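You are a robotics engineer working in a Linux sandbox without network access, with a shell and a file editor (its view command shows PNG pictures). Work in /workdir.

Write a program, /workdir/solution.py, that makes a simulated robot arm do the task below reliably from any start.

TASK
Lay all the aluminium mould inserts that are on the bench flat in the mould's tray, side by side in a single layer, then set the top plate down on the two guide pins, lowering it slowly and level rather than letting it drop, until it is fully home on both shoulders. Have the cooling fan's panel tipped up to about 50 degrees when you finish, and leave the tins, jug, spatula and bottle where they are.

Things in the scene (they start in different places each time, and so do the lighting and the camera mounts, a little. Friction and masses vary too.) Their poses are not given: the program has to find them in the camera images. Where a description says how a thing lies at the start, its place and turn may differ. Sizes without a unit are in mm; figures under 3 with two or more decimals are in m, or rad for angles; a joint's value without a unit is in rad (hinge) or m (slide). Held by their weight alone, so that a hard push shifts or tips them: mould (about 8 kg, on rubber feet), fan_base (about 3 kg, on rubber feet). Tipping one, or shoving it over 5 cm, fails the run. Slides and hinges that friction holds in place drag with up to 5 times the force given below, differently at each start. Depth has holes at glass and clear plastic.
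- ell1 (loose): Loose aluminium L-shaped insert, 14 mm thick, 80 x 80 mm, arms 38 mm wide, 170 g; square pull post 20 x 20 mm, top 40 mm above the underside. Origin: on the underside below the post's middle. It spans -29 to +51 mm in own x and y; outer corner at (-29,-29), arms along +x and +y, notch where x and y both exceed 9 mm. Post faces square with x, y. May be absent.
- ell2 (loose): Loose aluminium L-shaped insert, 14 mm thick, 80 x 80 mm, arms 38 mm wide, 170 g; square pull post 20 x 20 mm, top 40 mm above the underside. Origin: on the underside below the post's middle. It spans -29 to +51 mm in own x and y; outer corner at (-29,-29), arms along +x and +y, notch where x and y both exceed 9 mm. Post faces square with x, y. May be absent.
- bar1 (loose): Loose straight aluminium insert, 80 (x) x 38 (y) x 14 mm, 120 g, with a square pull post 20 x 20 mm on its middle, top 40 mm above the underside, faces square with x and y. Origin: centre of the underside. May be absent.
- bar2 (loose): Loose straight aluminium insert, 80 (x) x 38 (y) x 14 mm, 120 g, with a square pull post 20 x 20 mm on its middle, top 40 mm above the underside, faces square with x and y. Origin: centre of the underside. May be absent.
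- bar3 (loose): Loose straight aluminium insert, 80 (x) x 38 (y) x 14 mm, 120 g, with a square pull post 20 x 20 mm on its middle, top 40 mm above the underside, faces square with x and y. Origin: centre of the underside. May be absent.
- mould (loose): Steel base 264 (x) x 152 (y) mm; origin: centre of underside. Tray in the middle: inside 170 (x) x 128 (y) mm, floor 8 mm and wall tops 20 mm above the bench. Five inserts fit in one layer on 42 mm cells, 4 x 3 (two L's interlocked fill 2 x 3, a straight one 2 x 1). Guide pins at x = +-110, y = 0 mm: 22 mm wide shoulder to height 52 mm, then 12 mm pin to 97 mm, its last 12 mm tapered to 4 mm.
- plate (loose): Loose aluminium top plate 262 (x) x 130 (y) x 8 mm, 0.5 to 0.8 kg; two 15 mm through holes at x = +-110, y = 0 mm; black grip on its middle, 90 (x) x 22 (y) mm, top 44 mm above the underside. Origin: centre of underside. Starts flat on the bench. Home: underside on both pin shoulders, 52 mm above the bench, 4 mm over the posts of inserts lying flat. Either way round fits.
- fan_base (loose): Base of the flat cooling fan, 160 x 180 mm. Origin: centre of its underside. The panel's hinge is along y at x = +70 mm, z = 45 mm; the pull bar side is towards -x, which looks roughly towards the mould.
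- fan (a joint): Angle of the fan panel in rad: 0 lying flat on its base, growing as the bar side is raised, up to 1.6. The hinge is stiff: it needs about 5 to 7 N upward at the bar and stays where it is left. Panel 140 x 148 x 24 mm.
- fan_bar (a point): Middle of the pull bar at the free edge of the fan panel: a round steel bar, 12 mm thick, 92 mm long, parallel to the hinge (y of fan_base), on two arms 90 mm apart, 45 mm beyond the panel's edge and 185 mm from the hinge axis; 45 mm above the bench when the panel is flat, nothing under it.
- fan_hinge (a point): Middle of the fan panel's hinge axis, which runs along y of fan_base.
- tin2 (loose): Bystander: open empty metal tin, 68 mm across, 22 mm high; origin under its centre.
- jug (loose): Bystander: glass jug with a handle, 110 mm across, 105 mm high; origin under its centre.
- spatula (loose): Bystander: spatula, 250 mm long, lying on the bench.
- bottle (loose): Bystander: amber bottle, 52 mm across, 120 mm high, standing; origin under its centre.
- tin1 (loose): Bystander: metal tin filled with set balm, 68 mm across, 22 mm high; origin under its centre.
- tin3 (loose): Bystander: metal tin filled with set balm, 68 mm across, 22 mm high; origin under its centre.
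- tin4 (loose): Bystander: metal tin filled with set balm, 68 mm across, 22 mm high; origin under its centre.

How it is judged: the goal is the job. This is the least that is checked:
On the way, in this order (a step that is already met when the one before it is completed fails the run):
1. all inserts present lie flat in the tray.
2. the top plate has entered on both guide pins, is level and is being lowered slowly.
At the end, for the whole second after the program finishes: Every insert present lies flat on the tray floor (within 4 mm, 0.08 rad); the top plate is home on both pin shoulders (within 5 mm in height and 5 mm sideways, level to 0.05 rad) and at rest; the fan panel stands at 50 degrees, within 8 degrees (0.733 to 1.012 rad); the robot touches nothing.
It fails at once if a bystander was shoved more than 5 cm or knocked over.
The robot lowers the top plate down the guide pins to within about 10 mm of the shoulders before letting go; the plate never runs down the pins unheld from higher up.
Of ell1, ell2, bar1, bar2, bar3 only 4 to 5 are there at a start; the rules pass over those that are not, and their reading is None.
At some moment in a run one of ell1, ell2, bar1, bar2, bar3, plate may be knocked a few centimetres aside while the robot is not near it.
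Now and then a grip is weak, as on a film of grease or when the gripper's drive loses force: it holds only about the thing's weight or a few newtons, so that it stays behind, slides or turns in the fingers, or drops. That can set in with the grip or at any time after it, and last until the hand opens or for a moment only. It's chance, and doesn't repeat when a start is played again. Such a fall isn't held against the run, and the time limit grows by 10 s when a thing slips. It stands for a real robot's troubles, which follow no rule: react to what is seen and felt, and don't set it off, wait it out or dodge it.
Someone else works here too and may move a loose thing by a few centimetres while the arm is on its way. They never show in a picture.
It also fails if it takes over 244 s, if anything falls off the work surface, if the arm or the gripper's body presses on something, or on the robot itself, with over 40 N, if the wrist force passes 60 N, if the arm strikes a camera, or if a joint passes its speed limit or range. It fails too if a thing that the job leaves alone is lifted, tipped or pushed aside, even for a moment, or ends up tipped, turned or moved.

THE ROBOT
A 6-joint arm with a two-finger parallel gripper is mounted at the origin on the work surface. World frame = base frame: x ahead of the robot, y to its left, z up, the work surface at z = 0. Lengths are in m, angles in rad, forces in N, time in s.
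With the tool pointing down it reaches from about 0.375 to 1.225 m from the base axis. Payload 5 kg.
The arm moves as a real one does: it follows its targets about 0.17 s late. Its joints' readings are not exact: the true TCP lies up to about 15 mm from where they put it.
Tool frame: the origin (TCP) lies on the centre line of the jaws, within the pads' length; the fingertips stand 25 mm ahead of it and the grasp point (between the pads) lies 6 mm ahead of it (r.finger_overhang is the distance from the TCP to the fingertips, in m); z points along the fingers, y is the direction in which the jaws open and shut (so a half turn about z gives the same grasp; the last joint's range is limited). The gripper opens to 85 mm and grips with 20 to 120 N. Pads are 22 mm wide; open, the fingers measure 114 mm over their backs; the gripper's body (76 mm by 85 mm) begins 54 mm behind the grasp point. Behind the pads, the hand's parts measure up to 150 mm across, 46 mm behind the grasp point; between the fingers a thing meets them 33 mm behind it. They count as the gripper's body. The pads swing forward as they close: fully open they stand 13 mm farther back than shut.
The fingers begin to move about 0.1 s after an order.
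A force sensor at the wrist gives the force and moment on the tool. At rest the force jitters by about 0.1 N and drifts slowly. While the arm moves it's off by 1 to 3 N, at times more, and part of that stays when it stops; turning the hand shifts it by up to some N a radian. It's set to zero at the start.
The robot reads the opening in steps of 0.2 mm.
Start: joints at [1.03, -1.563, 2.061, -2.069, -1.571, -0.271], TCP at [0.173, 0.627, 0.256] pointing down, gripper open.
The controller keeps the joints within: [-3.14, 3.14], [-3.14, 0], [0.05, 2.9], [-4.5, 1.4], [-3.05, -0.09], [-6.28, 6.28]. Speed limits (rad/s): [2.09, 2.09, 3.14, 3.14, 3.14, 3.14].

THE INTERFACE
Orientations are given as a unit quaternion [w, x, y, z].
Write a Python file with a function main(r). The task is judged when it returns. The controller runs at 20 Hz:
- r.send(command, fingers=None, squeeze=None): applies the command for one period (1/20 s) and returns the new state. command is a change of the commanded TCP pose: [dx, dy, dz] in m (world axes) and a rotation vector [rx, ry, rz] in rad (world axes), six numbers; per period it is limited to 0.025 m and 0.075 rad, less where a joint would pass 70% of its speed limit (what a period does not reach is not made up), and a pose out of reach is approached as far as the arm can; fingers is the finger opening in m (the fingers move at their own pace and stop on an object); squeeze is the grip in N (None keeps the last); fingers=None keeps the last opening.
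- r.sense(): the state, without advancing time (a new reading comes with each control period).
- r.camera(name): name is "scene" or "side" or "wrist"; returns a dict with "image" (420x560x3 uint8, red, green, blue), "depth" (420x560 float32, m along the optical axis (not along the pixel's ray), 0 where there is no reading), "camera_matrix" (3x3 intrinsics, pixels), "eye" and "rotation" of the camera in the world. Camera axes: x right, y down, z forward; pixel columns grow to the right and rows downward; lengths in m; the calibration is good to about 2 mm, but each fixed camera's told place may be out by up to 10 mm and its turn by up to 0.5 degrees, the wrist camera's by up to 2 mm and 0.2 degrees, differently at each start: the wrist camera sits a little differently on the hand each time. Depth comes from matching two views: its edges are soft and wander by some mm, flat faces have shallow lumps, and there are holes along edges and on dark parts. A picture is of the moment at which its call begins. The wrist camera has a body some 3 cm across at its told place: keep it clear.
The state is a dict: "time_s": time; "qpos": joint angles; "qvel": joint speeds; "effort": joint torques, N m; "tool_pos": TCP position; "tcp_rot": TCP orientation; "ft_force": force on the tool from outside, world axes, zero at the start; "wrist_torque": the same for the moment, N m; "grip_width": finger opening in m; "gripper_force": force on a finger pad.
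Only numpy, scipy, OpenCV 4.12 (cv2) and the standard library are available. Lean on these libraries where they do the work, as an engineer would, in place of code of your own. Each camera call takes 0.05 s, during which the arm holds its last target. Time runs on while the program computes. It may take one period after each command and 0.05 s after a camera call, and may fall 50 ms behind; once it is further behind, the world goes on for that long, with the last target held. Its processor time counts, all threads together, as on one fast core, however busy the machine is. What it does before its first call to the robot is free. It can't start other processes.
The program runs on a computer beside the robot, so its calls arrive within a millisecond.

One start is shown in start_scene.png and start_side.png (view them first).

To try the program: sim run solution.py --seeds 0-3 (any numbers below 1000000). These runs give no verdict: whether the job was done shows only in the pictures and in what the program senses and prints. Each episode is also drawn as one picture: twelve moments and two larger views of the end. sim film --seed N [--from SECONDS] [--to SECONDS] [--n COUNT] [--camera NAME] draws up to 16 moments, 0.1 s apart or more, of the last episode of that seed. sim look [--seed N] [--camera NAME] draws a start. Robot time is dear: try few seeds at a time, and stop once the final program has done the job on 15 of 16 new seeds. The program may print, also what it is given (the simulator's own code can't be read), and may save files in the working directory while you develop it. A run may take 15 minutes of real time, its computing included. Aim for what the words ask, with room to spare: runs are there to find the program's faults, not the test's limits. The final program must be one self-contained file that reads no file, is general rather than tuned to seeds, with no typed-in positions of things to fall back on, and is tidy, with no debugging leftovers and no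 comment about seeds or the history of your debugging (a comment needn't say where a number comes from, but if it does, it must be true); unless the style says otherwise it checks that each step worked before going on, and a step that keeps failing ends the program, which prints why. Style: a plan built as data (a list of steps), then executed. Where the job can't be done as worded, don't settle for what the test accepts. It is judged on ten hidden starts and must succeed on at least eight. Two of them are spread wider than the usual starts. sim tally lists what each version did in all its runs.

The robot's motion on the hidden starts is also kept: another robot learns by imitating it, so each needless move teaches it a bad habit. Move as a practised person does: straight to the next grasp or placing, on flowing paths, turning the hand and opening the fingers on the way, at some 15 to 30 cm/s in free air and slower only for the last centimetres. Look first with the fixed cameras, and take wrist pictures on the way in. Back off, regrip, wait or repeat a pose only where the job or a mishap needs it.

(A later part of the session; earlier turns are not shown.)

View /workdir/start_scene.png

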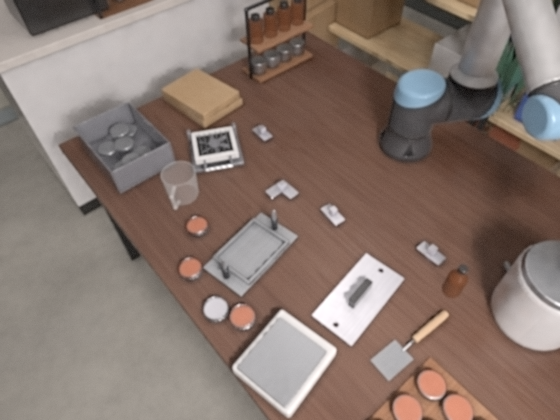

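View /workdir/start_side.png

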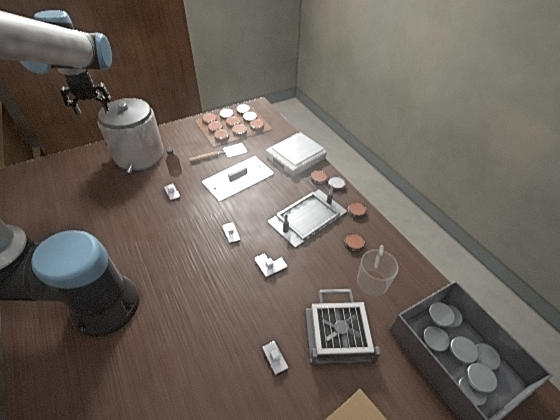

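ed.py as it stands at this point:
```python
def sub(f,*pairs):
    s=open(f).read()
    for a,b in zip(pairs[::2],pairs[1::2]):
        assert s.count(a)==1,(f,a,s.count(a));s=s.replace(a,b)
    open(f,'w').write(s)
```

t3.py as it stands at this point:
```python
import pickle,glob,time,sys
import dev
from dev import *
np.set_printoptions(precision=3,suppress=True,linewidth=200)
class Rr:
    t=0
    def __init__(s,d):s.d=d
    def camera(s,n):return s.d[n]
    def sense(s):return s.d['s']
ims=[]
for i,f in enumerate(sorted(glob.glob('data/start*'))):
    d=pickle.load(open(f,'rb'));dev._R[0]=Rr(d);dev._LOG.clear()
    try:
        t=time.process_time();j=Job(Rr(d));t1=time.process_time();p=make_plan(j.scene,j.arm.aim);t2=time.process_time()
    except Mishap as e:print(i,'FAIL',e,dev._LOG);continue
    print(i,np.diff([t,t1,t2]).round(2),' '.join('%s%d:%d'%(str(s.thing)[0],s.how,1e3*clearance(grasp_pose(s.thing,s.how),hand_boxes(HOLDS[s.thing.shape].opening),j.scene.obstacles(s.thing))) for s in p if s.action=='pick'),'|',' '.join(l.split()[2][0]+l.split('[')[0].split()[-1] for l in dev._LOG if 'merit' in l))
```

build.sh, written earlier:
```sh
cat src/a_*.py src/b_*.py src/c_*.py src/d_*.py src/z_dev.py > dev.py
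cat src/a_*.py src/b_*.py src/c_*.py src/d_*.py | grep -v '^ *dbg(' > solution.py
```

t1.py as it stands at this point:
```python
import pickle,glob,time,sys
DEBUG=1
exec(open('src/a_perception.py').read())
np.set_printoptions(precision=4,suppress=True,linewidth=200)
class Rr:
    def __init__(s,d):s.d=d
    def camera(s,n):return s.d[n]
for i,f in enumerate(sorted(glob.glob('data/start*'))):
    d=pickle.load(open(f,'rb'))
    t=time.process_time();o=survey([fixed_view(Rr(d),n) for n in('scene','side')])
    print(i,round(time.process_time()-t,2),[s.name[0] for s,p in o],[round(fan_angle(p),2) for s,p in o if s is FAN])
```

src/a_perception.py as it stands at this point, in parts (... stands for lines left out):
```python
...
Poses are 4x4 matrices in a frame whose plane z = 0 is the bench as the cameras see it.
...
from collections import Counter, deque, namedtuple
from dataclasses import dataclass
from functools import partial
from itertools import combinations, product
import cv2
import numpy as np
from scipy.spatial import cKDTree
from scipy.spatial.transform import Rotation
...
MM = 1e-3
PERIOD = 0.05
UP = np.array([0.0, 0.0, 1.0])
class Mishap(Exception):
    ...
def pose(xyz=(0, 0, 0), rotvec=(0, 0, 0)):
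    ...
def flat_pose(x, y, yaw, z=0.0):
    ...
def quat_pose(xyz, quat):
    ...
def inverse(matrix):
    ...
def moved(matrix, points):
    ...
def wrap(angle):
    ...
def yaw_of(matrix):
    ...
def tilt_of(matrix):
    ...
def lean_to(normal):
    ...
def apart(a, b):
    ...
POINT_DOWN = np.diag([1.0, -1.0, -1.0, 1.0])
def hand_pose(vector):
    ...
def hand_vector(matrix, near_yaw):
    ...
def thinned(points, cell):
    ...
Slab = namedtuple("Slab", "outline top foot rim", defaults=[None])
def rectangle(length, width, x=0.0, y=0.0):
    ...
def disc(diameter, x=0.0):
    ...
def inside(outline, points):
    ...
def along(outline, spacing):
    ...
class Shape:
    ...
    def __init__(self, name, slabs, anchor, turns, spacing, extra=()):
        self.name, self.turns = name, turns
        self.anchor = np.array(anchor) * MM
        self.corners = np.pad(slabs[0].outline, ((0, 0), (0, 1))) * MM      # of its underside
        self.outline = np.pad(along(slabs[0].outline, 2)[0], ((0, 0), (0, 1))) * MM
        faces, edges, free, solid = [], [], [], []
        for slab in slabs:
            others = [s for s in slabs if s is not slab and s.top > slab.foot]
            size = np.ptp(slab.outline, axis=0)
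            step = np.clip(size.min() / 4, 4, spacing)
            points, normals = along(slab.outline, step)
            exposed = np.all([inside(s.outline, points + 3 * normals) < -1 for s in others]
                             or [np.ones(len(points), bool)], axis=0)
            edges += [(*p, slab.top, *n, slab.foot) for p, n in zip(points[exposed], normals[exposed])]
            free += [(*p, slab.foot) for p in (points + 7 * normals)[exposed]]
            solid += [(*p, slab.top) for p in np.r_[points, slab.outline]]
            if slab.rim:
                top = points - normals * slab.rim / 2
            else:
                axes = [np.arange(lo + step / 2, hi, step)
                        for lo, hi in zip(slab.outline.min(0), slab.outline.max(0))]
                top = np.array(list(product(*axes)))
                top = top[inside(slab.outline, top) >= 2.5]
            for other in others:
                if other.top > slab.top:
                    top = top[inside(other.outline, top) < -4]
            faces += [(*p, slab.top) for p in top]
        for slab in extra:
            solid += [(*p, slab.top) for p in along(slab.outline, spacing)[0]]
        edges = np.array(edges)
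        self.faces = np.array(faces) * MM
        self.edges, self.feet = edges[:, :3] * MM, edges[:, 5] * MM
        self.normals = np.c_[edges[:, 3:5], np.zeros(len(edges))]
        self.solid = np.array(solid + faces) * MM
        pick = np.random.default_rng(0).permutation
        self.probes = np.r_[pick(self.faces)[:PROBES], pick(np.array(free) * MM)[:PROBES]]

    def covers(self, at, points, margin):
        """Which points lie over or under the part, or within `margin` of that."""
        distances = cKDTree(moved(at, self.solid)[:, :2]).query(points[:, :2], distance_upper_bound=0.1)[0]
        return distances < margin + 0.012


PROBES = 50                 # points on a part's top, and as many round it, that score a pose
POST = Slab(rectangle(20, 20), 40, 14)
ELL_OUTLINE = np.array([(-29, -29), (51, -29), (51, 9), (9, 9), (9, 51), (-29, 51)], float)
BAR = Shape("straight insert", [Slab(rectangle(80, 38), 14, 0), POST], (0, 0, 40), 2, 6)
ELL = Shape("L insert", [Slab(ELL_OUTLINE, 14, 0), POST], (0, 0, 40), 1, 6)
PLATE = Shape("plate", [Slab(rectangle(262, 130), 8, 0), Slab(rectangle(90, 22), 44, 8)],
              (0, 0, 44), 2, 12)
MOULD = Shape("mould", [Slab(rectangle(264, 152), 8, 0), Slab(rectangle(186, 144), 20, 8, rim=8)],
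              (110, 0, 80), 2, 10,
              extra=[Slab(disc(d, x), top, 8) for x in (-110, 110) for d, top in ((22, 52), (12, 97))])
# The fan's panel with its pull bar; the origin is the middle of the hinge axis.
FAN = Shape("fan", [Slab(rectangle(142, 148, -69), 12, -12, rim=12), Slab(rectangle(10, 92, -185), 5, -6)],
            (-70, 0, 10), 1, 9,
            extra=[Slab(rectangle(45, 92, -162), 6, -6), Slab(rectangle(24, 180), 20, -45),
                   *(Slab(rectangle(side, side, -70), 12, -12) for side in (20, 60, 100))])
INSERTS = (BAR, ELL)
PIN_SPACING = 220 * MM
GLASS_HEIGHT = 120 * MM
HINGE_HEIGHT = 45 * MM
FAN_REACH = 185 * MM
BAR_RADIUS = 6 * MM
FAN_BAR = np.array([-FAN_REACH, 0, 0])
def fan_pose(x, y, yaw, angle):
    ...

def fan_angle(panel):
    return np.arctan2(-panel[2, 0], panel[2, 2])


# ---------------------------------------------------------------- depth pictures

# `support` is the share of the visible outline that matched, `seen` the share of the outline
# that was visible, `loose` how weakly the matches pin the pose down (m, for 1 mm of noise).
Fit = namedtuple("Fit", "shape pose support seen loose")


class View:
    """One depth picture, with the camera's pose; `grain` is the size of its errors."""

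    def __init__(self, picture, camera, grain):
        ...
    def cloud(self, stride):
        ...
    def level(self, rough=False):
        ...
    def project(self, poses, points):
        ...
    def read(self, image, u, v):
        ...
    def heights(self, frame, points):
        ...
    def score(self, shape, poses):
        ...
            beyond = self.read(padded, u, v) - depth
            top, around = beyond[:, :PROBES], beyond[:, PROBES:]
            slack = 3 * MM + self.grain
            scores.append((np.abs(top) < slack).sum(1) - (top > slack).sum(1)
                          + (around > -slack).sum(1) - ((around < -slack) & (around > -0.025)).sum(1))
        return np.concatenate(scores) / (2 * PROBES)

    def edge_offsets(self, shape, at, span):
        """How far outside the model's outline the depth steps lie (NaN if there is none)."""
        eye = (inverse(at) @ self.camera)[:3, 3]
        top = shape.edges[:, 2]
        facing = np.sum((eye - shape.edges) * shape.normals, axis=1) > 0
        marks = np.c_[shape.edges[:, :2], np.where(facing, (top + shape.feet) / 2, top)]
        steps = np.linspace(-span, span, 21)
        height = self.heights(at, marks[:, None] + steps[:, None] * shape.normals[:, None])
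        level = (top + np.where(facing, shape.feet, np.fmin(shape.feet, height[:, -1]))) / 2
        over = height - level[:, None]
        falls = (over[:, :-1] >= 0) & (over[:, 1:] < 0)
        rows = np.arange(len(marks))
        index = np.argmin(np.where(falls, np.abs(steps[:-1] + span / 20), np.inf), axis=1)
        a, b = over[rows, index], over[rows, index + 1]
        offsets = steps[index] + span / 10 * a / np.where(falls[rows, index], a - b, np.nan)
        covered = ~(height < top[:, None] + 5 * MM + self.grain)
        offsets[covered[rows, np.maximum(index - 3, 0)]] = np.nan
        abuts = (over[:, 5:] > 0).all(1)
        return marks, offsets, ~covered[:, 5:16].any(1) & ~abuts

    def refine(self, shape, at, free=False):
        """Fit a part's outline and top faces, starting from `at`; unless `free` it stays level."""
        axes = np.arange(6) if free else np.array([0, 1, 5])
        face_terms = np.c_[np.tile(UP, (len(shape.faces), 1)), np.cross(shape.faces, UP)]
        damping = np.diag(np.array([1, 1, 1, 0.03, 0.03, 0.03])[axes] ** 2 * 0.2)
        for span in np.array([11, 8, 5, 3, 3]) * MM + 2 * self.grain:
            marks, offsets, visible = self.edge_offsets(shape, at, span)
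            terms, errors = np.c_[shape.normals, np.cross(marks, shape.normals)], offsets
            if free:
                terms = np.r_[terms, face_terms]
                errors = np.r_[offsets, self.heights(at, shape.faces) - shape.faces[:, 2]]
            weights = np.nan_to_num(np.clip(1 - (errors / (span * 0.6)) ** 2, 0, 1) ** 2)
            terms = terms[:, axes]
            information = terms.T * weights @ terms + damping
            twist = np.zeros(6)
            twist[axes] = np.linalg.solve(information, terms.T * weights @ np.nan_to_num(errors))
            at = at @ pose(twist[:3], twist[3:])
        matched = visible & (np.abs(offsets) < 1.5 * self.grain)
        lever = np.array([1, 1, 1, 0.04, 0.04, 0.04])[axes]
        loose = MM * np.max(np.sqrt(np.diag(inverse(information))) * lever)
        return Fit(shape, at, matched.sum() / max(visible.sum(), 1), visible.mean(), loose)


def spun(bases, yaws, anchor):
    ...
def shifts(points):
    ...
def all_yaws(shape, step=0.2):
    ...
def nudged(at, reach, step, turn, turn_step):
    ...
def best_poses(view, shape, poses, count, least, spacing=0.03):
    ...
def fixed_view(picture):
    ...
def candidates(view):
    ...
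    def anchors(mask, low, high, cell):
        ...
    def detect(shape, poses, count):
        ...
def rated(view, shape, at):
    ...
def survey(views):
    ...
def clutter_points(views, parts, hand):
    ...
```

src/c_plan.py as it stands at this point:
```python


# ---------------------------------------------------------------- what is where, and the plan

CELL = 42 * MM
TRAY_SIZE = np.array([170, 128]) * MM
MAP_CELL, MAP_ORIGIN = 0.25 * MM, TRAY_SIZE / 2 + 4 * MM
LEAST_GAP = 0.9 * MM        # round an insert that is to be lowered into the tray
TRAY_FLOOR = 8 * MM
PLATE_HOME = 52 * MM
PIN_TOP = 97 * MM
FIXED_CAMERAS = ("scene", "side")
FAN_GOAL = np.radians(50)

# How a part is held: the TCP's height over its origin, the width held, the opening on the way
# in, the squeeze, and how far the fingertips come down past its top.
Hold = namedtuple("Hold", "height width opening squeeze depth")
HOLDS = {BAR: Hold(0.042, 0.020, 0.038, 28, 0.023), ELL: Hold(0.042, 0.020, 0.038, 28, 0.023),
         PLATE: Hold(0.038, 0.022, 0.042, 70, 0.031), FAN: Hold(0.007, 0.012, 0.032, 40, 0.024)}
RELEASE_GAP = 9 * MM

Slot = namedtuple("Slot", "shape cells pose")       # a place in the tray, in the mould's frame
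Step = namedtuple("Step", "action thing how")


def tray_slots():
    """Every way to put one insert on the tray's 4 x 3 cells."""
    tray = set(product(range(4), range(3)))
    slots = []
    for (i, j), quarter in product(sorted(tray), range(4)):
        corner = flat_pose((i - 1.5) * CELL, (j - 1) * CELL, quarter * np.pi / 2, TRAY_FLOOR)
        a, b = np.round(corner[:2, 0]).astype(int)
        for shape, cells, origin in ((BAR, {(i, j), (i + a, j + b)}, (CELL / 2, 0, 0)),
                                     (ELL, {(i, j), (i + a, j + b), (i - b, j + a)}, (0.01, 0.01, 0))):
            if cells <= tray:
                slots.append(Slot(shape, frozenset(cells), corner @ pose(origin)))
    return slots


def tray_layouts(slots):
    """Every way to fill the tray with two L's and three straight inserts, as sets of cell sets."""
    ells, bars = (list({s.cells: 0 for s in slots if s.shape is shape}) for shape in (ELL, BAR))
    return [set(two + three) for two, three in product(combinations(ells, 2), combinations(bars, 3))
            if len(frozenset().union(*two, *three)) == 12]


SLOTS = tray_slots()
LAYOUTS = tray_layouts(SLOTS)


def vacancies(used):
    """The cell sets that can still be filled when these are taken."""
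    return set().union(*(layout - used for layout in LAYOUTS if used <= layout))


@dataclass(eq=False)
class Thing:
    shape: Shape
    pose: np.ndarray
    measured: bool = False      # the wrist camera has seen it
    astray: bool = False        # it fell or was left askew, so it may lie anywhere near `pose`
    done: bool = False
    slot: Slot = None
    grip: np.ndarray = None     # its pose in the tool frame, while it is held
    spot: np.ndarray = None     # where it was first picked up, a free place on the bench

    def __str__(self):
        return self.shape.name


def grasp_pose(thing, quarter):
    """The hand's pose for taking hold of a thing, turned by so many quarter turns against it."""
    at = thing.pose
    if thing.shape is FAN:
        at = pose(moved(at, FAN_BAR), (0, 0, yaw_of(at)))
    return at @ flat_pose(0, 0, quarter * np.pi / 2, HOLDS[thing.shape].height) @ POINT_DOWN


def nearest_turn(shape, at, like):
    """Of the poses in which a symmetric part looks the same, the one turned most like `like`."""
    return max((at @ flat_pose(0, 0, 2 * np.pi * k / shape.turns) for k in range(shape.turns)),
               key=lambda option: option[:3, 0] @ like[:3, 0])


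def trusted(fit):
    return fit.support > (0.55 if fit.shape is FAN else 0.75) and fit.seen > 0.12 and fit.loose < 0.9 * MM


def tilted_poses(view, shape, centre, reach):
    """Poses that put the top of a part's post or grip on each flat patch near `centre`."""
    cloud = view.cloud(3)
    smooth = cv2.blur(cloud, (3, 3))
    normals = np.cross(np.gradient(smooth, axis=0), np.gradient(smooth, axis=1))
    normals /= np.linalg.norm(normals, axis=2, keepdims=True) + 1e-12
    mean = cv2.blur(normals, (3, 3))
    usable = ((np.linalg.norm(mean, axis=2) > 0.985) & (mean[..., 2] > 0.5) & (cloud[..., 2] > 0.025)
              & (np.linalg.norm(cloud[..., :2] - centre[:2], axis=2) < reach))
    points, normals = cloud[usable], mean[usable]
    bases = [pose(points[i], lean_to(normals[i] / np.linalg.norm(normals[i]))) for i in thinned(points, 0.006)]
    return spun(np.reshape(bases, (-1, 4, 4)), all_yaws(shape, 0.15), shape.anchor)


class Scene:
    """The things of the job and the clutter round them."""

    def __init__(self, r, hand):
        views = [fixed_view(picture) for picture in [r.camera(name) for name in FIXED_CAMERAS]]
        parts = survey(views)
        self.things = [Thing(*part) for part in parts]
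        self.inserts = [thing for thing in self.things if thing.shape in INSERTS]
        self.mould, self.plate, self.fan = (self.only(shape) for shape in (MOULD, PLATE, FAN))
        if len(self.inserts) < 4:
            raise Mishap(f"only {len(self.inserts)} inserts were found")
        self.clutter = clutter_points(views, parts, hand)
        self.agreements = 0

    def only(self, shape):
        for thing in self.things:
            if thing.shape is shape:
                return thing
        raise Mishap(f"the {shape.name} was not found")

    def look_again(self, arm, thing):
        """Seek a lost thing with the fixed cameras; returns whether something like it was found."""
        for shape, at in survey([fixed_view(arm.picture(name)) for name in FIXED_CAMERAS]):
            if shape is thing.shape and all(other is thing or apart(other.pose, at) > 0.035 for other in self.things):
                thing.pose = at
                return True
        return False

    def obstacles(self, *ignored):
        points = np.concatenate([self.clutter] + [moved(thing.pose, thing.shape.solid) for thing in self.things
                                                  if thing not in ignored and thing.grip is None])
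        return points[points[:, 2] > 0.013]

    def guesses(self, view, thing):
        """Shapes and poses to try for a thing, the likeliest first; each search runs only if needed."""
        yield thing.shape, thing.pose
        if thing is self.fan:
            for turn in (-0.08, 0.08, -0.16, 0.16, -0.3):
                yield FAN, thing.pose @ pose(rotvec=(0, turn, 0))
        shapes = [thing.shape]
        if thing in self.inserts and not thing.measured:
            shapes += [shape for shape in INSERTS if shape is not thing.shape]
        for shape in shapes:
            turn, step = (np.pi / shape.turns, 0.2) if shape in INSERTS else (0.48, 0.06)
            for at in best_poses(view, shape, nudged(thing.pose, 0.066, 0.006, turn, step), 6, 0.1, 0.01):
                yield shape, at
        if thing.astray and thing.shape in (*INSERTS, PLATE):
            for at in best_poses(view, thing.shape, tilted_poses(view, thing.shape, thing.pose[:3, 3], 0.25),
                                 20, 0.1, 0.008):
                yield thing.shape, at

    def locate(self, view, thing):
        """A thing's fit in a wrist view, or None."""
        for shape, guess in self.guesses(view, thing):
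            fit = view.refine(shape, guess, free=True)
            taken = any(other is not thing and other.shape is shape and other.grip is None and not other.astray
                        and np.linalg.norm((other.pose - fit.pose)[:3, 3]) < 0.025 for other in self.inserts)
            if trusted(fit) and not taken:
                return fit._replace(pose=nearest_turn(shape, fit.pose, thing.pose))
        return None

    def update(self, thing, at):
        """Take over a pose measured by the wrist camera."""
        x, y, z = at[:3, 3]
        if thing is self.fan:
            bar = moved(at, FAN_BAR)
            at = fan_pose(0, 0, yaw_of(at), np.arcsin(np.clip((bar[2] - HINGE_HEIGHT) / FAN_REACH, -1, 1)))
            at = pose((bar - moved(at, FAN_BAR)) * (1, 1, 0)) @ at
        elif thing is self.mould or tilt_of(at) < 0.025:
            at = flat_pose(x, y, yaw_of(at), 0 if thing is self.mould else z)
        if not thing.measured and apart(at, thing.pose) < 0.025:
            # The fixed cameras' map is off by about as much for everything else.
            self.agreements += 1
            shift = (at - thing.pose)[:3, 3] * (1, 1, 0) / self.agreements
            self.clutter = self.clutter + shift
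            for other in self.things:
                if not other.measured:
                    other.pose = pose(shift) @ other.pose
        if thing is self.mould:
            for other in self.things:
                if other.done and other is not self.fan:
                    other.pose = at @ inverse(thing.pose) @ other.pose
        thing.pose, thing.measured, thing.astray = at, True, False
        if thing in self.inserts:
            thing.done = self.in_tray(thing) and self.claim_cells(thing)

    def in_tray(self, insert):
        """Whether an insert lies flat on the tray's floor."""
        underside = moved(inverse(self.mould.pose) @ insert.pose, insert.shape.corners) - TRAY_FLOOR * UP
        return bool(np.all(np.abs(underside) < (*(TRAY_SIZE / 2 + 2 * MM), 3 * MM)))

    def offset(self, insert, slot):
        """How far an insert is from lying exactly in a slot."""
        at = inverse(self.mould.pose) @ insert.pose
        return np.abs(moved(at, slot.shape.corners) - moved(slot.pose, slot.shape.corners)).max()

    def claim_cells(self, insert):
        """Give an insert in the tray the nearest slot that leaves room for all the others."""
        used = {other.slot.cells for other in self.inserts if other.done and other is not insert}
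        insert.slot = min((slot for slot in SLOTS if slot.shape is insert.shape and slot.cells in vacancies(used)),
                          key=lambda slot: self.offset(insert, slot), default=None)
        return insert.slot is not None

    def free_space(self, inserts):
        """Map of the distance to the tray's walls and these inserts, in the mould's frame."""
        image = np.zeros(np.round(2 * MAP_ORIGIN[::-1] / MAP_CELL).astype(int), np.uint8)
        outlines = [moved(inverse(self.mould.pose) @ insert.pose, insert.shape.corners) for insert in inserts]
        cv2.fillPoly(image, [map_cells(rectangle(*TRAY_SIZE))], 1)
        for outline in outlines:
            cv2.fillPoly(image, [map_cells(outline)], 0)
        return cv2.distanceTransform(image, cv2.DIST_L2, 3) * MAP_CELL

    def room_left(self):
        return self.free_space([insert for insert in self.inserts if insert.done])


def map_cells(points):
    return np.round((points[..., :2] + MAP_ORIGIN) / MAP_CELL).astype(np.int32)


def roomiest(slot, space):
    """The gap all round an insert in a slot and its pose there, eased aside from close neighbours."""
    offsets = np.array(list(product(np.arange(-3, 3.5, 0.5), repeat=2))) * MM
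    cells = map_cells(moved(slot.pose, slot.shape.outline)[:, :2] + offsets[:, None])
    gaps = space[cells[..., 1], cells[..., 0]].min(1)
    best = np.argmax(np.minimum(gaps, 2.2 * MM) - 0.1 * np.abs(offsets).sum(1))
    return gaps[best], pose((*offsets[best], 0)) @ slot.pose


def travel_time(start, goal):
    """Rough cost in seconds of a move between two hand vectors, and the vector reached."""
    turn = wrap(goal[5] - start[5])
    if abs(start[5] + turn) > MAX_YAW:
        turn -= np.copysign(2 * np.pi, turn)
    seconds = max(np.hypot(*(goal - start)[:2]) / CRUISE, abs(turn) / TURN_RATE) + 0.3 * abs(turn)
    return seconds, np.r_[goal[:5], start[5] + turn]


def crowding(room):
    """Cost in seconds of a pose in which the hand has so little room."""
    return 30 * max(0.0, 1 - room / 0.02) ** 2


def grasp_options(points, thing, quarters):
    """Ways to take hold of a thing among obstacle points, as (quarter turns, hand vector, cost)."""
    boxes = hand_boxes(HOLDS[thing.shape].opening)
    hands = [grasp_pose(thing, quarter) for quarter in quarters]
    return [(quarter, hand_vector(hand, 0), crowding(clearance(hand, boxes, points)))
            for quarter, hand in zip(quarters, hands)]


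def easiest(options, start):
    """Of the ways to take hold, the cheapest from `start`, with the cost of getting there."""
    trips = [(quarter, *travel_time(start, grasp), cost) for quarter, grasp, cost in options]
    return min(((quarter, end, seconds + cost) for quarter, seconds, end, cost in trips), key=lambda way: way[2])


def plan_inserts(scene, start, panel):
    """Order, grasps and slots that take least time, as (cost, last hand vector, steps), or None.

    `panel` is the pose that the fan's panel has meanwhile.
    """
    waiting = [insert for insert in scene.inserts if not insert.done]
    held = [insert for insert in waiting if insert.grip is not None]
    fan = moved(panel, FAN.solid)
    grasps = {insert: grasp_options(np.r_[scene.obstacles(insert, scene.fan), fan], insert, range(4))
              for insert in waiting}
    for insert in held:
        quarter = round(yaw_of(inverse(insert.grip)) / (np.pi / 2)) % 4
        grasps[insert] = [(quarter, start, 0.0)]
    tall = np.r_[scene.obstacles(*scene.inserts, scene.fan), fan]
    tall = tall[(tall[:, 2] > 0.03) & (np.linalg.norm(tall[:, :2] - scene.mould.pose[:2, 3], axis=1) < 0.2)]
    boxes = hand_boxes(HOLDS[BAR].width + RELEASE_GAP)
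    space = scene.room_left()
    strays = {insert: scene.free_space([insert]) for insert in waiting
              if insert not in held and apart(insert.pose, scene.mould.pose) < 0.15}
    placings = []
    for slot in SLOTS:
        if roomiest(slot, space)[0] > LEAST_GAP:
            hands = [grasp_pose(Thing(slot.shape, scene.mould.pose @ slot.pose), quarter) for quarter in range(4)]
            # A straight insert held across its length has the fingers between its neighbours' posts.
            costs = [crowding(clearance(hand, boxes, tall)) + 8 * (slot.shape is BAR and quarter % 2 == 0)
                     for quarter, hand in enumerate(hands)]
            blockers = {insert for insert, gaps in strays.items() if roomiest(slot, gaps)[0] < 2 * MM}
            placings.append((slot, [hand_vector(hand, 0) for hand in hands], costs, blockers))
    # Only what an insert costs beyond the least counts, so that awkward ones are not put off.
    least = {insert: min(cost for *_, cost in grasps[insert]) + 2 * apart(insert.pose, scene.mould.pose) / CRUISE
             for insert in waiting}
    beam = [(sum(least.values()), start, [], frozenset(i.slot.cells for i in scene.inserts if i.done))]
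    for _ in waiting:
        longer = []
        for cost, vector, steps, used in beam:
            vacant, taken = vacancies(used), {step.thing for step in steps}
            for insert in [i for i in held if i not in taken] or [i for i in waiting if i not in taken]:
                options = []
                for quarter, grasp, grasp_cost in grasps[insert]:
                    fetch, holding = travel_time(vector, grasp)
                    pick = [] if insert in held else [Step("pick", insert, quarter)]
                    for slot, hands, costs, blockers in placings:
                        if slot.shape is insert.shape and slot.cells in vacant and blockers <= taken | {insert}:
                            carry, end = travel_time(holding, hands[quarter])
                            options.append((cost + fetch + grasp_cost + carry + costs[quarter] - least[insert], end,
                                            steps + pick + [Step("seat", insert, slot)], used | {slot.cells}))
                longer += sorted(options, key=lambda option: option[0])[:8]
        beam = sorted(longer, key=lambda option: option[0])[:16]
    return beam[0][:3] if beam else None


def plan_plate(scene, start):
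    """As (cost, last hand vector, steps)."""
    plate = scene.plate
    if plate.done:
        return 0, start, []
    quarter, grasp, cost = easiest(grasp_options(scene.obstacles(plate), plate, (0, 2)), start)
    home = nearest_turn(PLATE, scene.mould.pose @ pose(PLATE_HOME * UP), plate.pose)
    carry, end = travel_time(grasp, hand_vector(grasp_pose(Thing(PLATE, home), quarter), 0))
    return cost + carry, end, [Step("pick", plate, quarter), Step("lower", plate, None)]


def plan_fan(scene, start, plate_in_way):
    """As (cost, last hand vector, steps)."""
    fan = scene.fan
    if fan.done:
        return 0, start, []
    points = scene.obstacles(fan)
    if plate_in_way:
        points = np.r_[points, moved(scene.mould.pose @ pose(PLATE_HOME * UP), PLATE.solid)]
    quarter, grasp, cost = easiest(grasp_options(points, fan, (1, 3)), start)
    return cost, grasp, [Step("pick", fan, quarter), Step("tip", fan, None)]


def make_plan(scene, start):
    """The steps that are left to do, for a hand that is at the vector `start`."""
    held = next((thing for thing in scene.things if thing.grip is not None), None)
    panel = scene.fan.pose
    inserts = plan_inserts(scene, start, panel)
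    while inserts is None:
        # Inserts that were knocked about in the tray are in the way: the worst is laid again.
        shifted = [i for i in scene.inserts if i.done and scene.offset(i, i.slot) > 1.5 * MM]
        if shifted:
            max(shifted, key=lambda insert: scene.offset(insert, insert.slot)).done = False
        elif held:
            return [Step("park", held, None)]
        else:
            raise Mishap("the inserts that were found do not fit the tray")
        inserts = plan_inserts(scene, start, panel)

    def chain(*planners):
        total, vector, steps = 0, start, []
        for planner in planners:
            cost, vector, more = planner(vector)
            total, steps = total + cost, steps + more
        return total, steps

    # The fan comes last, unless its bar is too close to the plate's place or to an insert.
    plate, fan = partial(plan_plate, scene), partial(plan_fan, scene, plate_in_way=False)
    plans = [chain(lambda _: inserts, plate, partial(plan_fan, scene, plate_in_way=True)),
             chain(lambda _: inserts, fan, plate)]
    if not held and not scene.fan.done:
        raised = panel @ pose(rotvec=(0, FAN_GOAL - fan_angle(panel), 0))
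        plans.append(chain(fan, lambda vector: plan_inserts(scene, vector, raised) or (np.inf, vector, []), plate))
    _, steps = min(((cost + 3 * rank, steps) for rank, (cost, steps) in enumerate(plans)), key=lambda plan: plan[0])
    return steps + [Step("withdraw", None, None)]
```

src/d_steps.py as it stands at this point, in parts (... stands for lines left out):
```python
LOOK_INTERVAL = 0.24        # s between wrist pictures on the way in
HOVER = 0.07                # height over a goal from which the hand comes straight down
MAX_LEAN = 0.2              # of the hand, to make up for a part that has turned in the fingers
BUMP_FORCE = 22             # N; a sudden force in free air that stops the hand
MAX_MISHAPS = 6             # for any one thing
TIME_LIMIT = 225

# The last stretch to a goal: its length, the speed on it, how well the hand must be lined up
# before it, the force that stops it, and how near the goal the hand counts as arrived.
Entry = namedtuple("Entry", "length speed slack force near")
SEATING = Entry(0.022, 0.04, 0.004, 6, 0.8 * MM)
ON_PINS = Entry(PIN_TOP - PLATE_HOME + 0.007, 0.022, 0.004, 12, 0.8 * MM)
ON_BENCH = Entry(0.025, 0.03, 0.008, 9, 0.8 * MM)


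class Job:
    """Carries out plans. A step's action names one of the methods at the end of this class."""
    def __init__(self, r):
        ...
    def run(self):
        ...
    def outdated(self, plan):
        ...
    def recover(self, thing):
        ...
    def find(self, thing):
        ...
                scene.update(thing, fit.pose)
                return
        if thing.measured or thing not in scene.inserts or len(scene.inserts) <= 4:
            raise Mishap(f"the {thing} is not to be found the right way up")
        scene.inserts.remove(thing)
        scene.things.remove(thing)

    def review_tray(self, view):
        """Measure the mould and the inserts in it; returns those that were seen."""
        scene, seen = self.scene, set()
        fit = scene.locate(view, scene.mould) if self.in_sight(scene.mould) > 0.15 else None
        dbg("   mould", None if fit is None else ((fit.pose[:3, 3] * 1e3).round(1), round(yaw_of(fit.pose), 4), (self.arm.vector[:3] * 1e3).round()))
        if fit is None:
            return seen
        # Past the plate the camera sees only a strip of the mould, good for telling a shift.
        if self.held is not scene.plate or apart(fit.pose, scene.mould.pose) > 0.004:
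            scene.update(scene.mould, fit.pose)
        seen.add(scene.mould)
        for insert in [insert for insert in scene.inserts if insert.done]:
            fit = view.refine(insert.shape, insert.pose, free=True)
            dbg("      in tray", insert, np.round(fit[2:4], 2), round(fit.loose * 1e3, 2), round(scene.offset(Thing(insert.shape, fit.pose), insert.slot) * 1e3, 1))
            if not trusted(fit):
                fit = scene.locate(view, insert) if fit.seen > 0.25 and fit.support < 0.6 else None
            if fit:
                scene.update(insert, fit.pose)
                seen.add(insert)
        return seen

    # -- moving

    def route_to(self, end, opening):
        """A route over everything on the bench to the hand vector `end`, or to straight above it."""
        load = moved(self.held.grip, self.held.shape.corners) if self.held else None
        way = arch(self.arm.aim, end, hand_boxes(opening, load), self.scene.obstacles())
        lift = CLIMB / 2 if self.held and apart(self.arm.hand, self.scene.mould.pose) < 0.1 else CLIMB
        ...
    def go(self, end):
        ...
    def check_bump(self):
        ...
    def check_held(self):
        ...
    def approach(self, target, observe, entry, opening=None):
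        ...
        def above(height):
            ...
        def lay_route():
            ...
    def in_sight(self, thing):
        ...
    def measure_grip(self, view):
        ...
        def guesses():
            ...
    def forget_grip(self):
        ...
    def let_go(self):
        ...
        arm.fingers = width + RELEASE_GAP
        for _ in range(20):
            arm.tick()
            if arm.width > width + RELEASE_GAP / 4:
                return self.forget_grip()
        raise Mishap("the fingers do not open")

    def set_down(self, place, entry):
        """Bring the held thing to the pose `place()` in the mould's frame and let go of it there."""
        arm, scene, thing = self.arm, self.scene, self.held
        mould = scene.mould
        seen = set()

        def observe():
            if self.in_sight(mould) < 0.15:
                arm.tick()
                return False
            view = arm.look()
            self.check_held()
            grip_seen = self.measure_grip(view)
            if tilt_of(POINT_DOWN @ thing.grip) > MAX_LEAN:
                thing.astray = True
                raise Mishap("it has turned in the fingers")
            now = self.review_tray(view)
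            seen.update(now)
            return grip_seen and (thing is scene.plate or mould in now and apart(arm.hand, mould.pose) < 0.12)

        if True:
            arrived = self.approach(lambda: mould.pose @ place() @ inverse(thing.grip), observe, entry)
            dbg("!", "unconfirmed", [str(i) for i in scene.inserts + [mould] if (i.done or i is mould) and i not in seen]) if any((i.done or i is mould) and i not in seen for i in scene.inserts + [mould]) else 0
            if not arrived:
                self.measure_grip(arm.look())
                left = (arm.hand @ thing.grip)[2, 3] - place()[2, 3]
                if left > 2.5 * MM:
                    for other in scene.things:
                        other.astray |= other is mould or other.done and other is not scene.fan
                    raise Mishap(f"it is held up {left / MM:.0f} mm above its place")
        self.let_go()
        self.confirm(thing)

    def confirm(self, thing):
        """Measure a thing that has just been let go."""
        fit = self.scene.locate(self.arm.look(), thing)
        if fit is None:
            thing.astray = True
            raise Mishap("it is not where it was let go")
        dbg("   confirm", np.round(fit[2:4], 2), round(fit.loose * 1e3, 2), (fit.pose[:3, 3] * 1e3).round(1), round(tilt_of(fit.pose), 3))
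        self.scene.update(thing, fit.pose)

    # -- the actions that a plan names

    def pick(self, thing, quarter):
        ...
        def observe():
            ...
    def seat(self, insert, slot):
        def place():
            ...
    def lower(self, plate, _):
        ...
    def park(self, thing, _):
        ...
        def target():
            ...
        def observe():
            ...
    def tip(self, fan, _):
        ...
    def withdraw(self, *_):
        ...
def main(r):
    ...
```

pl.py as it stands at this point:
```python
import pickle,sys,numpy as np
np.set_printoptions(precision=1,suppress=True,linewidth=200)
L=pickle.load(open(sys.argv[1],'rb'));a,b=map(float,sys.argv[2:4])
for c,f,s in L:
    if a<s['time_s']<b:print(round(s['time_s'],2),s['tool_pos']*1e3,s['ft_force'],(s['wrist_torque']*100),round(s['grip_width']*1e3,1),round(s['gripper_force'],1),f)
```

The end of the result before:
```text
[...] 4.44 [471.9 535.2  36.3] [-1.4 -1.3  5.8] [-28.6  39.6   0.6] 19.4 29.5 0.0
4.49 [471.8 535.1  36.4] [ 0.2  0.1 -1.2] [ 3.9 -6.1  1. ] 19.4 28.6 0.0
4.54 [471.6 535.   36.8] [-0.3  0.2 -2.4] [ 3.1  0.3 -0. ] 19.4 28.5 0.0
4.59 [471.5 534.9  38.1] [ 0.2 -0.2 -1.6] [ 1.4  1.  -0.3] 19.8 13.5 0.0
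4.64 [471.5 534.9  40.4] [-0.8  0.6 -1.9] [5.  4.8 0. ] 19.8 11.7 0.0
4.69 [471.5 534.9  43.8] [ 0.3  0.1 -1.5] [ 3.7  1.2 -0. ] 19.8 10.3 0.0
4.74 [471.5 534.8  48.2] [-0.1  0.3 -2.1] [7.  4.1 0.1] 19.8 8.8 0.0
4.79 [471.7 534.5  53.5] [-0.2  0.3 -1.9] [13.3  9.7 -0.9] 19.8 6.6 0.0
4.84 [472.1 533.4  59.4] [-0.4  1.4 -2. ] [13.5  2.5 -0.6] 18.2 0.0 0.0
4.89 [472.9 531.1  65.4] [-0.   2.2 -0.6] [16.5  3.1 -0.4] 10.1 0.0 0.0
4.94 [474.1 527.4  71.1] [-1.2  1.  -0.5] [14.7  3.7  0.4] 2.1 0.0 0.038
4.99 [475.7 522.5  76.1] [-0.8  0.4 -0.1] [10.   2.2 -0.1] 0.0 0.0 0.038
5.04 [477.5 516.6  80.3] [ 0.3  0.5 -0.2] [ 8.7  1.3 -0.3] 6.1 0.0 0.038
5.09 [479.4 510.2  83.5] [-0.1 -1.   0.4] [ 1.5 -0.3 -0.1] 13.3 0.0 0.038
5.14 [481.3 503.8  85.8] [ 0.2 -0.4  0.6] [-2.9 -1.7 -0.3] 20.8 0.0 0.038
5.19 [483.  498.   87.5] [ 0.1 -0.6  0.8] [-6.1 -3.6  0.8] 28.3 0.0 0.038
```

```bash
cd /workdir; python3 - <<'E'
from ed import sub
sub('src/a_perception.py',
'''            exposed = np.all([inside(s.outline, points + 3 * normals) < -1 for s in others]
                             or [np.ones(len(points), bool)], axis=0)
''','''            exposed = np.ones(len(points), bool)
            for other in others:
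                if other.top > slab.top:
                    exposed &= inside(other.outline, points) < -6
''',
"others = [s for s in slabs if s is not slab and s.top > slab.foot]","higher = [other.outline for other in slabs if other.top > slab.top]",
'''            for other in others:
                if other.top > slab.top:
                    exposed &= inside(other.outline, points) < -6
''','''            for outline in higher:
                exposed &= inside(outline, points) < -6
''',
'''            for other in others:
                if other.top > slab.top:
                    top = top[inside(other.outline, top) < -4]
''','''            for outline in higher:
                top = top[inside(outline, top) < -4]
''',
'''        covered = ~(height < top[:, None] + 5 * MM + self.grain)
        offsets[covered[rows, np.maximum(index - 3, 0)]] = np.nan
        abuts = (over[:, 5:] > 0).all(1)
        return marks, offsets, ~covered[:, 5:16].any(1) & ~abuts''',
'''        ceiling = np.maximum(top + 5 * MM + self.grain, 27 * MM * (shape is MOULD))
        covered = ~(height < ceiling[:, None])
        offsets[covered[rows, np.maximum(index - 3, 0)]] = np.nan
        # An insert's edge shows no step where it abuts on a wall or on another insert.
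        abuts = (over[:, 5:] > 0).all(1) & (shape in INSERTS)
        return marks, offsets, ~covered[:, 5:16].any(1) & ~abuts''',
'''        return Fit(shape, at, matched.sum() / max(visible.sum(), 1), visible.mean(), loose)''',
'''        depths = shape.faces[:, 2] - self.heights(at, shape.faces)
        missing = np.sum(depths > 3 * MM + 2 * self.grain)
        return Fit(shape, at, matched.sum() / max(visible.sum() + missing, 1), visible.mean(), loose)''',
"# `support` is the share of the visible outline that matched, `seen` the share of the outline\n# that was visible,","# `support` is the share of the visible outline that matched, less for top faces that are not\n# there, `seen` the share of the outline that was visible,\n#",
"Slab(rectangle(186, 144), 20, 8, rim=8)],","Slab(rectangle(186, 144), 20, 8, rim=8),\n                        *(Slab(disc(22.5, x), 52, 8, rim=5) for x in (-110, 110))],",
"extra=[Slab(disc(d, x), top, 8) for x in (-110, 110) for d, top in ((22, 52), (12, 97))])","extra=[Slab(disc(12, x), 97, 52) for x in (-110, 110)])",
"            size = np.ptp(slab.outline, axis=0)\n            step = np.clip(size.min() / 4, 4, spacing)","            step = np.clip(np.ptp(slab.outline, axis=0).min() / 4, 4, spacing)",
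"exposed &= inside(outline, points) < -6","exposed &= inside(outline, points) < -5",
)
s=open('src/c_plan.py').read()
a=s.index('    def guesses(');b=s.index('    def update(')
s=s[:a]+'''    def search(self, view, thing):
        """Shapes and poses that a thing may have if it is not where it was thought to be."""
        shapes = INSERTS if thing in self.inserts and not thing.measured else [thing.shape]
        for shape in shapes:
            turn, step = (np.pi / shape.turns, 0.2) if shape in INSERTS else (0.42, 0.06)
            for at in best_poses(view, shape, nudged(thing.pose, 0.066, 0.006, turn, step), 6, 0.05, 0.01):
                yield shape, at
        if thing is self.fan:
            for turn in (-0.08, 0.08, -0.16, 0.16, -0.3):
                yield FAN, thing.pose @ pose(rotvec=(0, turn, 0))
        elif thing.astray and thing is not self.mould:
            poses = tilted_poses(view, thing.shape, thing.pose[:3, 3], 0.25)
            for at in best_poses(view, thing.shape, poses, 24, 0.05, 0.008):
                yield thing.shape, at

    def locate(self, view, thing):
        """A thing's fit in a wrist view, or None if the view does not tell."""
        def unclaimed(fit):
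            return not any(other is not thing and other.grip is None and not other.astray
                           and np.linalg.norm(moved(other.pose, other.shape.anchor)
                                              - moved(fit.pose, fit.shape.anchor)) < 0.02 for other in self.inserts)

        fit = view.refine(thing.shape, thing.pose, free=True)
        if not (trusted(fit) and unclaimed(fit)):
            if thing.measured and not thing.astray and (fit.support > 0.9 or fit.seen < 0.06):
                return None
            fits = [view.refine(shape, at, free=True) for shape, at in self.search(view, thing)]
            fit = max((fit for fit in fits if trusted(fit, strictly=True) and unclaimed(fit)),
                      key=lambda fit: fit.seen * (3 * fit.support - 2), default=None)
        return fit and fit._replace(pose=nearest_turn(fit.shape, fit.pose, thing.pose))

'''+s[b:]
a=s.index('def trusted');b=s.index('def tilted_poses')
s=s[:a]+'''def trusted(fit, strictly=False):
    """Whether a fit can be acted on. One that came from a search must be held to more."""
    support = 0.5 if fit.shape is FAN else 0.86 if strictly else 0.8
    return fit.support > support and fit.seen > (0.28 if strictly else 0.12) and fit.loose < 0.9 * MM


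'''+s[b:]
open('src/c_plan.py','w').write(s)
E
sh build.sh; cat > rp.py <<'E'
import pickle,glob,time,sys
import dev
from dev import *
np.set_printoptions(precision=2,suppress=True,linewidth=200)
class Rr:
    t=0
    def __init__(s,P):s.P=P
    def camera(s,n):return next(p for m,st,p in s.P if m==n)
    def sense(s):return s.P[0][1]
def load(name):
    P=sum([pickle.load(open(f,'rb')) for f in sorted(glob.glob('runs/'+name+'.p[0-9]*'))],[])
    r=Rr(P);dev._R[0]=r;j=Job(r);V=[]
    for n,st,p in P[3:]:
        if n=='wrist':
            j.arm.state=st;j.arm.sent=hand_vector(quat_pose(st['tool_pos'],st['tcp_rot']),j.arm.sent[5]);V.append((st,j.arm.levelled(p),p))
    return j,V
E
cat > t4.py <<'E'
from rp import *
rng=np.random.default_rng(0)
for name,tr in(('22561_11064',flat_pose(.716,.0113,.1035)),('22492_11066',flat_pose(.611,-.094,.036))):
    j,V=load(name);m=j.scene.mould;m.measured=True;st=Counter();T=[]
    for s,v,p in V:
        j.arm.state=s;m.pose=tr
        if j.in_sight(m)<.15 or s['time_s']>50:continue
        f=v.refine(MOULD,tr,True);t=time.process_time();g=j.scene.locate(v,m);T.append(time.process_time()-t)
        res=[]
        for k in range(6):
            a=rng.uniform(0,7);d=rng.uniform(.015,.05);m.pose=pose((d*np.cos(a),d*np.sin(a),0))@tr@flat_pose(0,0,rng.normal()*.1)
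            h=j.scene.locate(v,m);res.append('.' if h is None else 'k' if apart(h.pose,tr)<.004 else 'X');st[res[-1]]+=1
        if not trusted(f) or 'X' in res or f.support<.9:print(round(s['time_s'],1),s['tool_pos']*1e3,np.array([f.support,f.seen,f.loose*1e3]),(f.pose-tr)[:3,3]*1e3,g and (g.pose-tr)[:2,3]*1e3,''.join(res))
    print(st,len(T),max(T))
E
OMP_NUM_THREADS=1 python3 t4.py;OMP_NUM_THREADS=1 python3 t3.py
```

```text
6.4 [560.2  149.63 113.41] [1.   0.06 1.35] [-0.3  -0.97  1.25] None ......
6.6 [608.84 108.82 124.15] [0.94 0.12 1.02] [-0.27 -0.54  0.33] None ......
17.7 [526.74 -79.43 104.57] [1.   0.24 0.99] [-0.23  0.19  0.44] None ......
24.3 [504.   -23.2   90.86] [0.98 0.31 0.91] [-0.61  0.25  0.94] None ......
24.5 [498.14 -25.21  66.8 ] [1.   0.16 1.39] [-0.88  1.02  0.18] None ......
43.8 [749.87 -16.75  45.72] [1.   0.27 0.6 ] [-1.29  0.36  0.62] [-1.29  0.36] X.....
Counter({'k': 336, '.': 113, 'X': 1}) 75 0.0029554830000000365
9.5 [597.17 115.91 135.79] [1.   0.11 1.91] [ 1.22 -0.69  1.41] None ......
13.2 [520.26  48.5   73.96] [1.   0.15 1.15] [-0.32 -0.91  0.72] None ......
14.6 [522.24  42.02  72.42] [1.   0.16 1.08] [-0.07 -0.34  0.6 ] None ......
18.3 [448.64  25.47 112.27] [1.   0.12 1.23] [ 0.02 -0.14  0.53] None ......
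20.4 [462.59  20.91  93.09] [1.   0.03 2.24] [ 0.59 -0.26 -0.14] None ......
20.7 [512.95 -14.48 104.83] [1.   0.07 2.24] [-0.    0.08  0.12] None ......
24.1 [ 412.81 -212.61  105.45] [1.   0.13 1.15] [0.   1.72 0.46] None ......
26.1 [ 436.05 -198.3   110.44] [0.96 0.17 1.13] [0.36 1.19 0.85] None ......
36.3 [586.84 -51.64 160.1 ] [1.   0.1  2.24] [ 0.66 -0.78 -1.84] None ......
36.5 [601.2  -84.1  156.45] [0.   0.   2.98] [0. 0. 0.] None ......
36.8 [609.45 -92.6  141.27] [0.   0.   2.98] [0. 0. 0.] None ......
39.6 [611.09 -93.76  85.25] [0.   0.   2.98] [0. 0. 0.] None ......
41.0 [ 591.31 -237.81  144.5 ] [1.   0.2  1.66] [0.39 0.94 2.67] None ......
Counter({'.': 144, 'k': 108}) 42 0.0026460929999991833
0 [1.13 0.21] s1:22 s1:46 L2:43 L1:35 s0:69 p2:54 f3:62 | p2.15 f2.11 m1.84 s2.23 L2.06 s2.04 L2.01 s1.7 s0.86
1 [0.97 0.22] f1:22 s3:59 L0:24 s3:68 L3:79 s2:13 p2:76 | p2.27 f1.88 m1.51 s1.96 L1.91 L1.9 s1.85 s1.52 s0.87 s0.77
2 [1.06 0.23] s3:22 L3:46 s3:35 L0:46 s1:47 p2:67 f3:85 | p2.27 f2.08 m1.72 s2.03 s2.03 L1.98 L1.96 s1.8
3 [0.99 0.22] L1:58 s3:43 s1:46 L2:33 s2:61 p0:67 f1:98 | p2.24 f2.1 m1.66 s2.11 L2.1 s1.91 s1.88 L1.73 s0.99 s0.82
4 [1.09 0.19] L3:44 s1:38 s1:38 s1:76 p2:43 f3:56 | p2.15 f2.13 m1.76 s2.16 L1.91 s1.88 s1.69 s0.8 s0.77 s0.75 s0.74
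5 [0.99 0.22] s1:61 L1:85 s1:32 L0:45 s0:29 p0:55 f3:33 | f2.04 p1.96 m1.71 s2.23 L1.87 L1.83 s1.77 s1.73 L0.78 s0.72
6 [1.13 0.23] s1:39 s1:54 s3:21 L0:34 L2:80 p0:74 f1:38 | f2.19 p2.05 m1.65 L2.0 L1.88 s1.76 s1.67 s1.57 s0.77
7 [1.   0.22] f1:14 s3:32 s1:0 L0:46 L3:46 s2:57 p2:76 | p2.14 f2.01 m1.66 s1.98 L1.98 L1.89 s1.73 s1.58 L1.13 s0.8
8 [0.96 0.21] s3:21 s1:37 s3:86 L2:53 f3:6 p0:77 | p2.07 f2.02 m1.57 L1.95 s1.69 s1.66 s1.65 s0.78
9 [0.98 0.23] s3:64 L0:76 s3:15 L2:45 s3:7 p2:78 f1:73 | p2.04 f2.03 m1.73 L2.33 s2.02 s1.92 L1.9 s1.59 s0.75
10 [1.03 0.19] L3:22 s3:56 s3:42 s0:43 p2:74 f3:81 | f2.24 p2.01 m1.59 s2.17 L2.04 s1.69 s1.66
11 [0.99 0.23] s3:22 s1:22 s1:86 L0:63 L3:49 p2:85 f1:54 | f2.14 p2.03 m1.58 s2.2 s2.05 L1.97 s1.92 L1.88
```

```bash
cd /workdir; python3 - <<'E'
from ed import sub
sub('src/a_perception.py',"depths > 3 * MM + 2 * self.grain","depths > MM + 4 * self.grain",
"    def edge_offsets(",'''    def obstructed(self, shape, at, ceiling):
        """Whether something lower than `ceiling` takes up the room that a part needs at `at`."""
        cloud = cv2.transform(self.cloud(3), inverse(at)[:3])
        height = np.nan_to_num(cloud[..., 2])
        solid = cv2.morphologyEx(height, cv2.MORPH_GRADIENT, np.ones((3, 3))) < 4 * MM
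        points = cloud[solid & (height > 6 * MM) & (height < ceiling) & (np.abs(cloud[..., :2]).max(2) < 0.06)]
        points = points[thinned(points, 4 * MM)]
        return np.sum(inside(shape.corners[:, :2] / MM, points / MM) > 3) > 6

    def edge_offsets(''')
sub('src/c_plan.py',"(fit.support > 0.9 or fit.seen < 0.06)","(fit.support > 0.9 or fit.seen < 0.15)",
"    def in_tray(self",'''    def near_tray(self):
        return [insert for insert in self.inserts if insert.grip is None and insert.measured
                and apart(insert.pose, self.mould.pose) < 0.12]

    def in_tray(self''')
s=open('src/d_steps.py').read()
a=s.index('    def review_tray');b=s.index('    # -- moving')
s=s[:a]+'''    def review_tray(self, view):
        """Measure the mould and the inserts in it; returns whether the mould was seen."""
        scene = self.scene
        fit = scene.locate(view, scene.mould) if self.in_sight(scene.mould) > 0.15 else None
        dbg("   mould", None if fit is None else ((fit.pose[:3, 3] * 1e3).round(1), round(yaw_of(fit.pose), 4), (self.arm.vector[:3] * 1e3).round()))
        if fit is None:
            return False
        if self.held is scene.plate:
            # Past the plate the camera sees only a strip of the mould, enough for telling a shift.
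            if apart(fit.pose, scene.mould.pose) > 0.004:
                scene.update(scene.mould, fit.pose)
            return True
        scene.update(scene.mould, fit.pose)
        for insert in scene.near_tray():
            fit = scene.locate(view, insert) if self.in_sight(insert) > 0.3 else None
            if fit:
                dbg("!", "shifted", insert, (fit.pose - insert.pose)[:3, 3].round(4) * 1e3) if apart(fit.pose, insert.pose) > 0.002 else 0
                scene.update(insert, fit.pose)
        return True

'''+s[b:]
a=s.index('    def set_down');b=s.index('    def confirm')
s=s[:a]+'''    def set_down(self, place, entry):
        """Bring the held thing to the pose `place()` in the mould's frame and let go of it there."""
        arm, scene, thing = self.arm, self.scene, self.held
        mould = scene.mould
        # With the plate in hand the mould is mostly hidden, but it was measured for the last insert.
        mould_known = thing is scene.plate

        def doubt_tray(reason):
            for other in (mould, *scene.near_tray()):
                other.astray = True
            raise Mishap(reason)

        def observe():
            nonlocal mould_known
            if self.in_sight(mould) < 0.15:
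                arm.tick()
                return False
            view = arm.look()
            self.check_held()
            grip_seen = self.measure_grip(view)
            if tilt_of(POINT_DOWN @ thing.grip) > MAX_LEAN:
                thing.astray = True
                raise Mishap("it has turned in the fingers")
            if self.review_tray(view) and thing is not scene.plate:
                mould_known |= apart(arm.hand, mould.pose) < 0.15
                ceiling = min(0.06, (arm.hand @ thing.grip)[2, 3] - 0.02)
                if view.obstructed(thing.shape, mould.pose @ place(), ceiling):
                    doubt_tray("something lies in its place")
            return grip_seen and mould_known

        if not self.approach(lambda: mould.pose @ place() @ inverse(thing.grip), observe, entry):
            self.measure_grip(arm.look())
            left = (arm.hand @ thing.grip)[2, 3] - place()[2, 3]
            if left > 2.5 * MM:
                doubt_tray(f"it is held up {left / MM:.0f} mm above its place")
        self.let_go()
        self.confirm(thing)

'''+s[b:]
s=s.replace("SEATING = Entry(0.022, 0.04,","SEATING = Entry(0.025, 0.034,")
open('src/d_steps.py','w').write(s)
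s=open('src/z_dev.py').read()
s=s[:s.index('def dbg')]+'''_NAME='runs/%d_%d'%(_time.time()%100000,_os.getpid());_F=[None]
def dbg(*a,quiet=False):
    line=('%.2f '%_R[0].t)+' '.join(str(x) for x in a).replace('np.float64','').replace('array','')
    _LOG.append(line)
    if _F[0]:_F[0].write(line+'\\n')
    if a[0]=='!':print(line)
class _Rec:
    def __init__(s,r):s.r=r;s.t=0;s.log=[];s.n=0;s.f=open(_NAME+'.pkl','wb',buffering=0)
    def sense(s):return s.r.sense()
    def send(s,c,f=None,q=None):
        c,f,q=_inject(s,c,f,q)
        st=s.r.send(c,f,q);s.t=st['time_s'];s.log.append((np.array(c),f,st));_pickle.dump(s.log[-1],s.f);return st
    def camera(s,n):
        st=s.r.sense();p=s.r.camera(n);s.t=st['time_s']+.05
        with open(_NAME+'.p%02d'%(s.n//50),'ab') as f:_pickle.dump((n,st,dict(p,image=p['image'][::2,::2].copy())),f)
        s.n+=1;return p
def _inject(s,c,f,q):return c,f,q
_JOB=[None];_init=Job.__init__
def _i(s,r):_JOB[0]=s;_init(s,r)
Job.__init__=_i
_main=main
def main(r):
    R=_Rec(r);_R[0]=R;_F[0]=open(_NAME+'.log','w',buffering=1);print(_NAME)
    try:_main(R)
    except Exception:print(_tb.format_exc())
    print('end %.1f'%R.t)
'''
open('src/z_dev.py','w').write(s)
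sub('rp.py',"P=sum([pickle.load(open(f,'rb')) for f in sorted(glob.glob('runs/'+name+'.p[0-9]*'))],[])","P=sum([rd(f) for f in sorted(glob.glob('runs/'+name+'.p[0-9]*'))],[])","def load(",'''def rd(f):
    o=[];f=open(f,'rb')
    while True:
        try:x=pickle.load(f)
        except Exception:return o
        o+=x if isinstance(x,list) else [x]
def load(''')
sub('pl.py',"L=pickle.load(open(sys.argv[1],'rb'))","from rp import rd;np.set_printoptions(precision=1);L=rd('runs/'+sys.argv[1]+'.pkl')")
E
sh build.sh; time sim run dev.py --seeds 4-7
```

```text
seed 4: ran (51.67 s, 1.47 s of it while the program computed)
  peaks (forces smoothed over 0.04 s; joint_speed as a share of its limit): {'wrist_N': 12.99, 'joint_speed': 0.35}
  printed:
    runs/22771_10867
    29.02 ! seated L insert 1.3
    44.62 ! home [ 0.3 -0.1  0.1] 0.0
    49.47 ! fan 8.4 49.8 [0.3 0.7] force 11.2
    end 50.4
seed 5: ran (61.06 s, 1.86 s of it while the program computed)
  peaks (forces smoothed over 0.04 s; joint_speed as a share of its limit): {'wrist_N': 12.24, 'joint_speed': 0.39}; upsets: ['plate knocked at 50.3 s']
  printed:
    runs/22771_10868
    13.3 s, seat straight insert: it slipped out of the fingers
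    13.68 ! find straight insert None None
    14.78 ! find straight insert 0.17 (([ 339.2, -306.8,    0. ]), (0.0), ([1., 1.]))
    48.45 ! home [-0.3  0.1  0.1] 0.0
    53.3 s, pick fan: the camera does not find it
    53.70 ! find fan None None
    55.00 ! find fan 0.17 (([ 556.7, -440.9,   45.1]), (0.17), ([0.77, 0.89]))
    58.86 ! fan 9.6 49.9 [-0.4  1.1] force 22.6
    end 59.8
seed 6: ran (54.79 s, 1.54 s of it while the program computed)
  peaks (forces smoothed over 0.04 s; joint_speed as a share of its limit): {'wrist_N': 12.77, 'joint_speed': 0.3}; upsets: ['ell1 knocked at 17.7 s']
  printed:
    runs/22771_10872
    42.32 ! home [-0.1 -0.1  0.4] 0.0
    46.8 s, pick fan: the camera does not find it
    47.22 ! find fan None None
    48.57 ! find fan 0.17 (([ 520.3, -490.3,   45.3]), (0.07), ([0.85, 0.95]))
    52.59 ! fan 4.0 50.1 [1.3 0.9] force 11.8
    end 53.5
seed 7: ran (74.38 s, 1.83 s of it while the program computed)
  peaks (forces smoothed over 0.04 s; joint_speed as a share of its limit): {'wrist_N': 14.2, 'joint_speed': 0.5}; upsets: ['bar1 knocked at 32.1 s']
  printed:
    runs/22771_10871
    9.11 ! fan 9.5 50.0 [0.3 1.4] force 14.3
    16.7 s, seat straight insert: the camera does not find it
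    35.46 ! shifted straight insert [-31.   -6.2  -0.1]
    35.46 ! shifted straight insert [-2.5 -4.4  0. ]
    35.5 s, seat L insert: another insert has been knocked into its place
    72.18 ! home [ 0.1 -0.1  0.3] 0.0
    end 73.1
seed 4 drawn, picture: /workdir/pics/film_23_4.png
seed 5 drawn, picture: /workdir/pics/film_23_5.png
seed 6 drawn, picture: /workdir/pics/film_23_6.png
seed 7 drawn, picture: /workdir/pics/film_23_7.png
4 run

real	1m55.639s
user	0m0.028s
sys	0m0.004s
```

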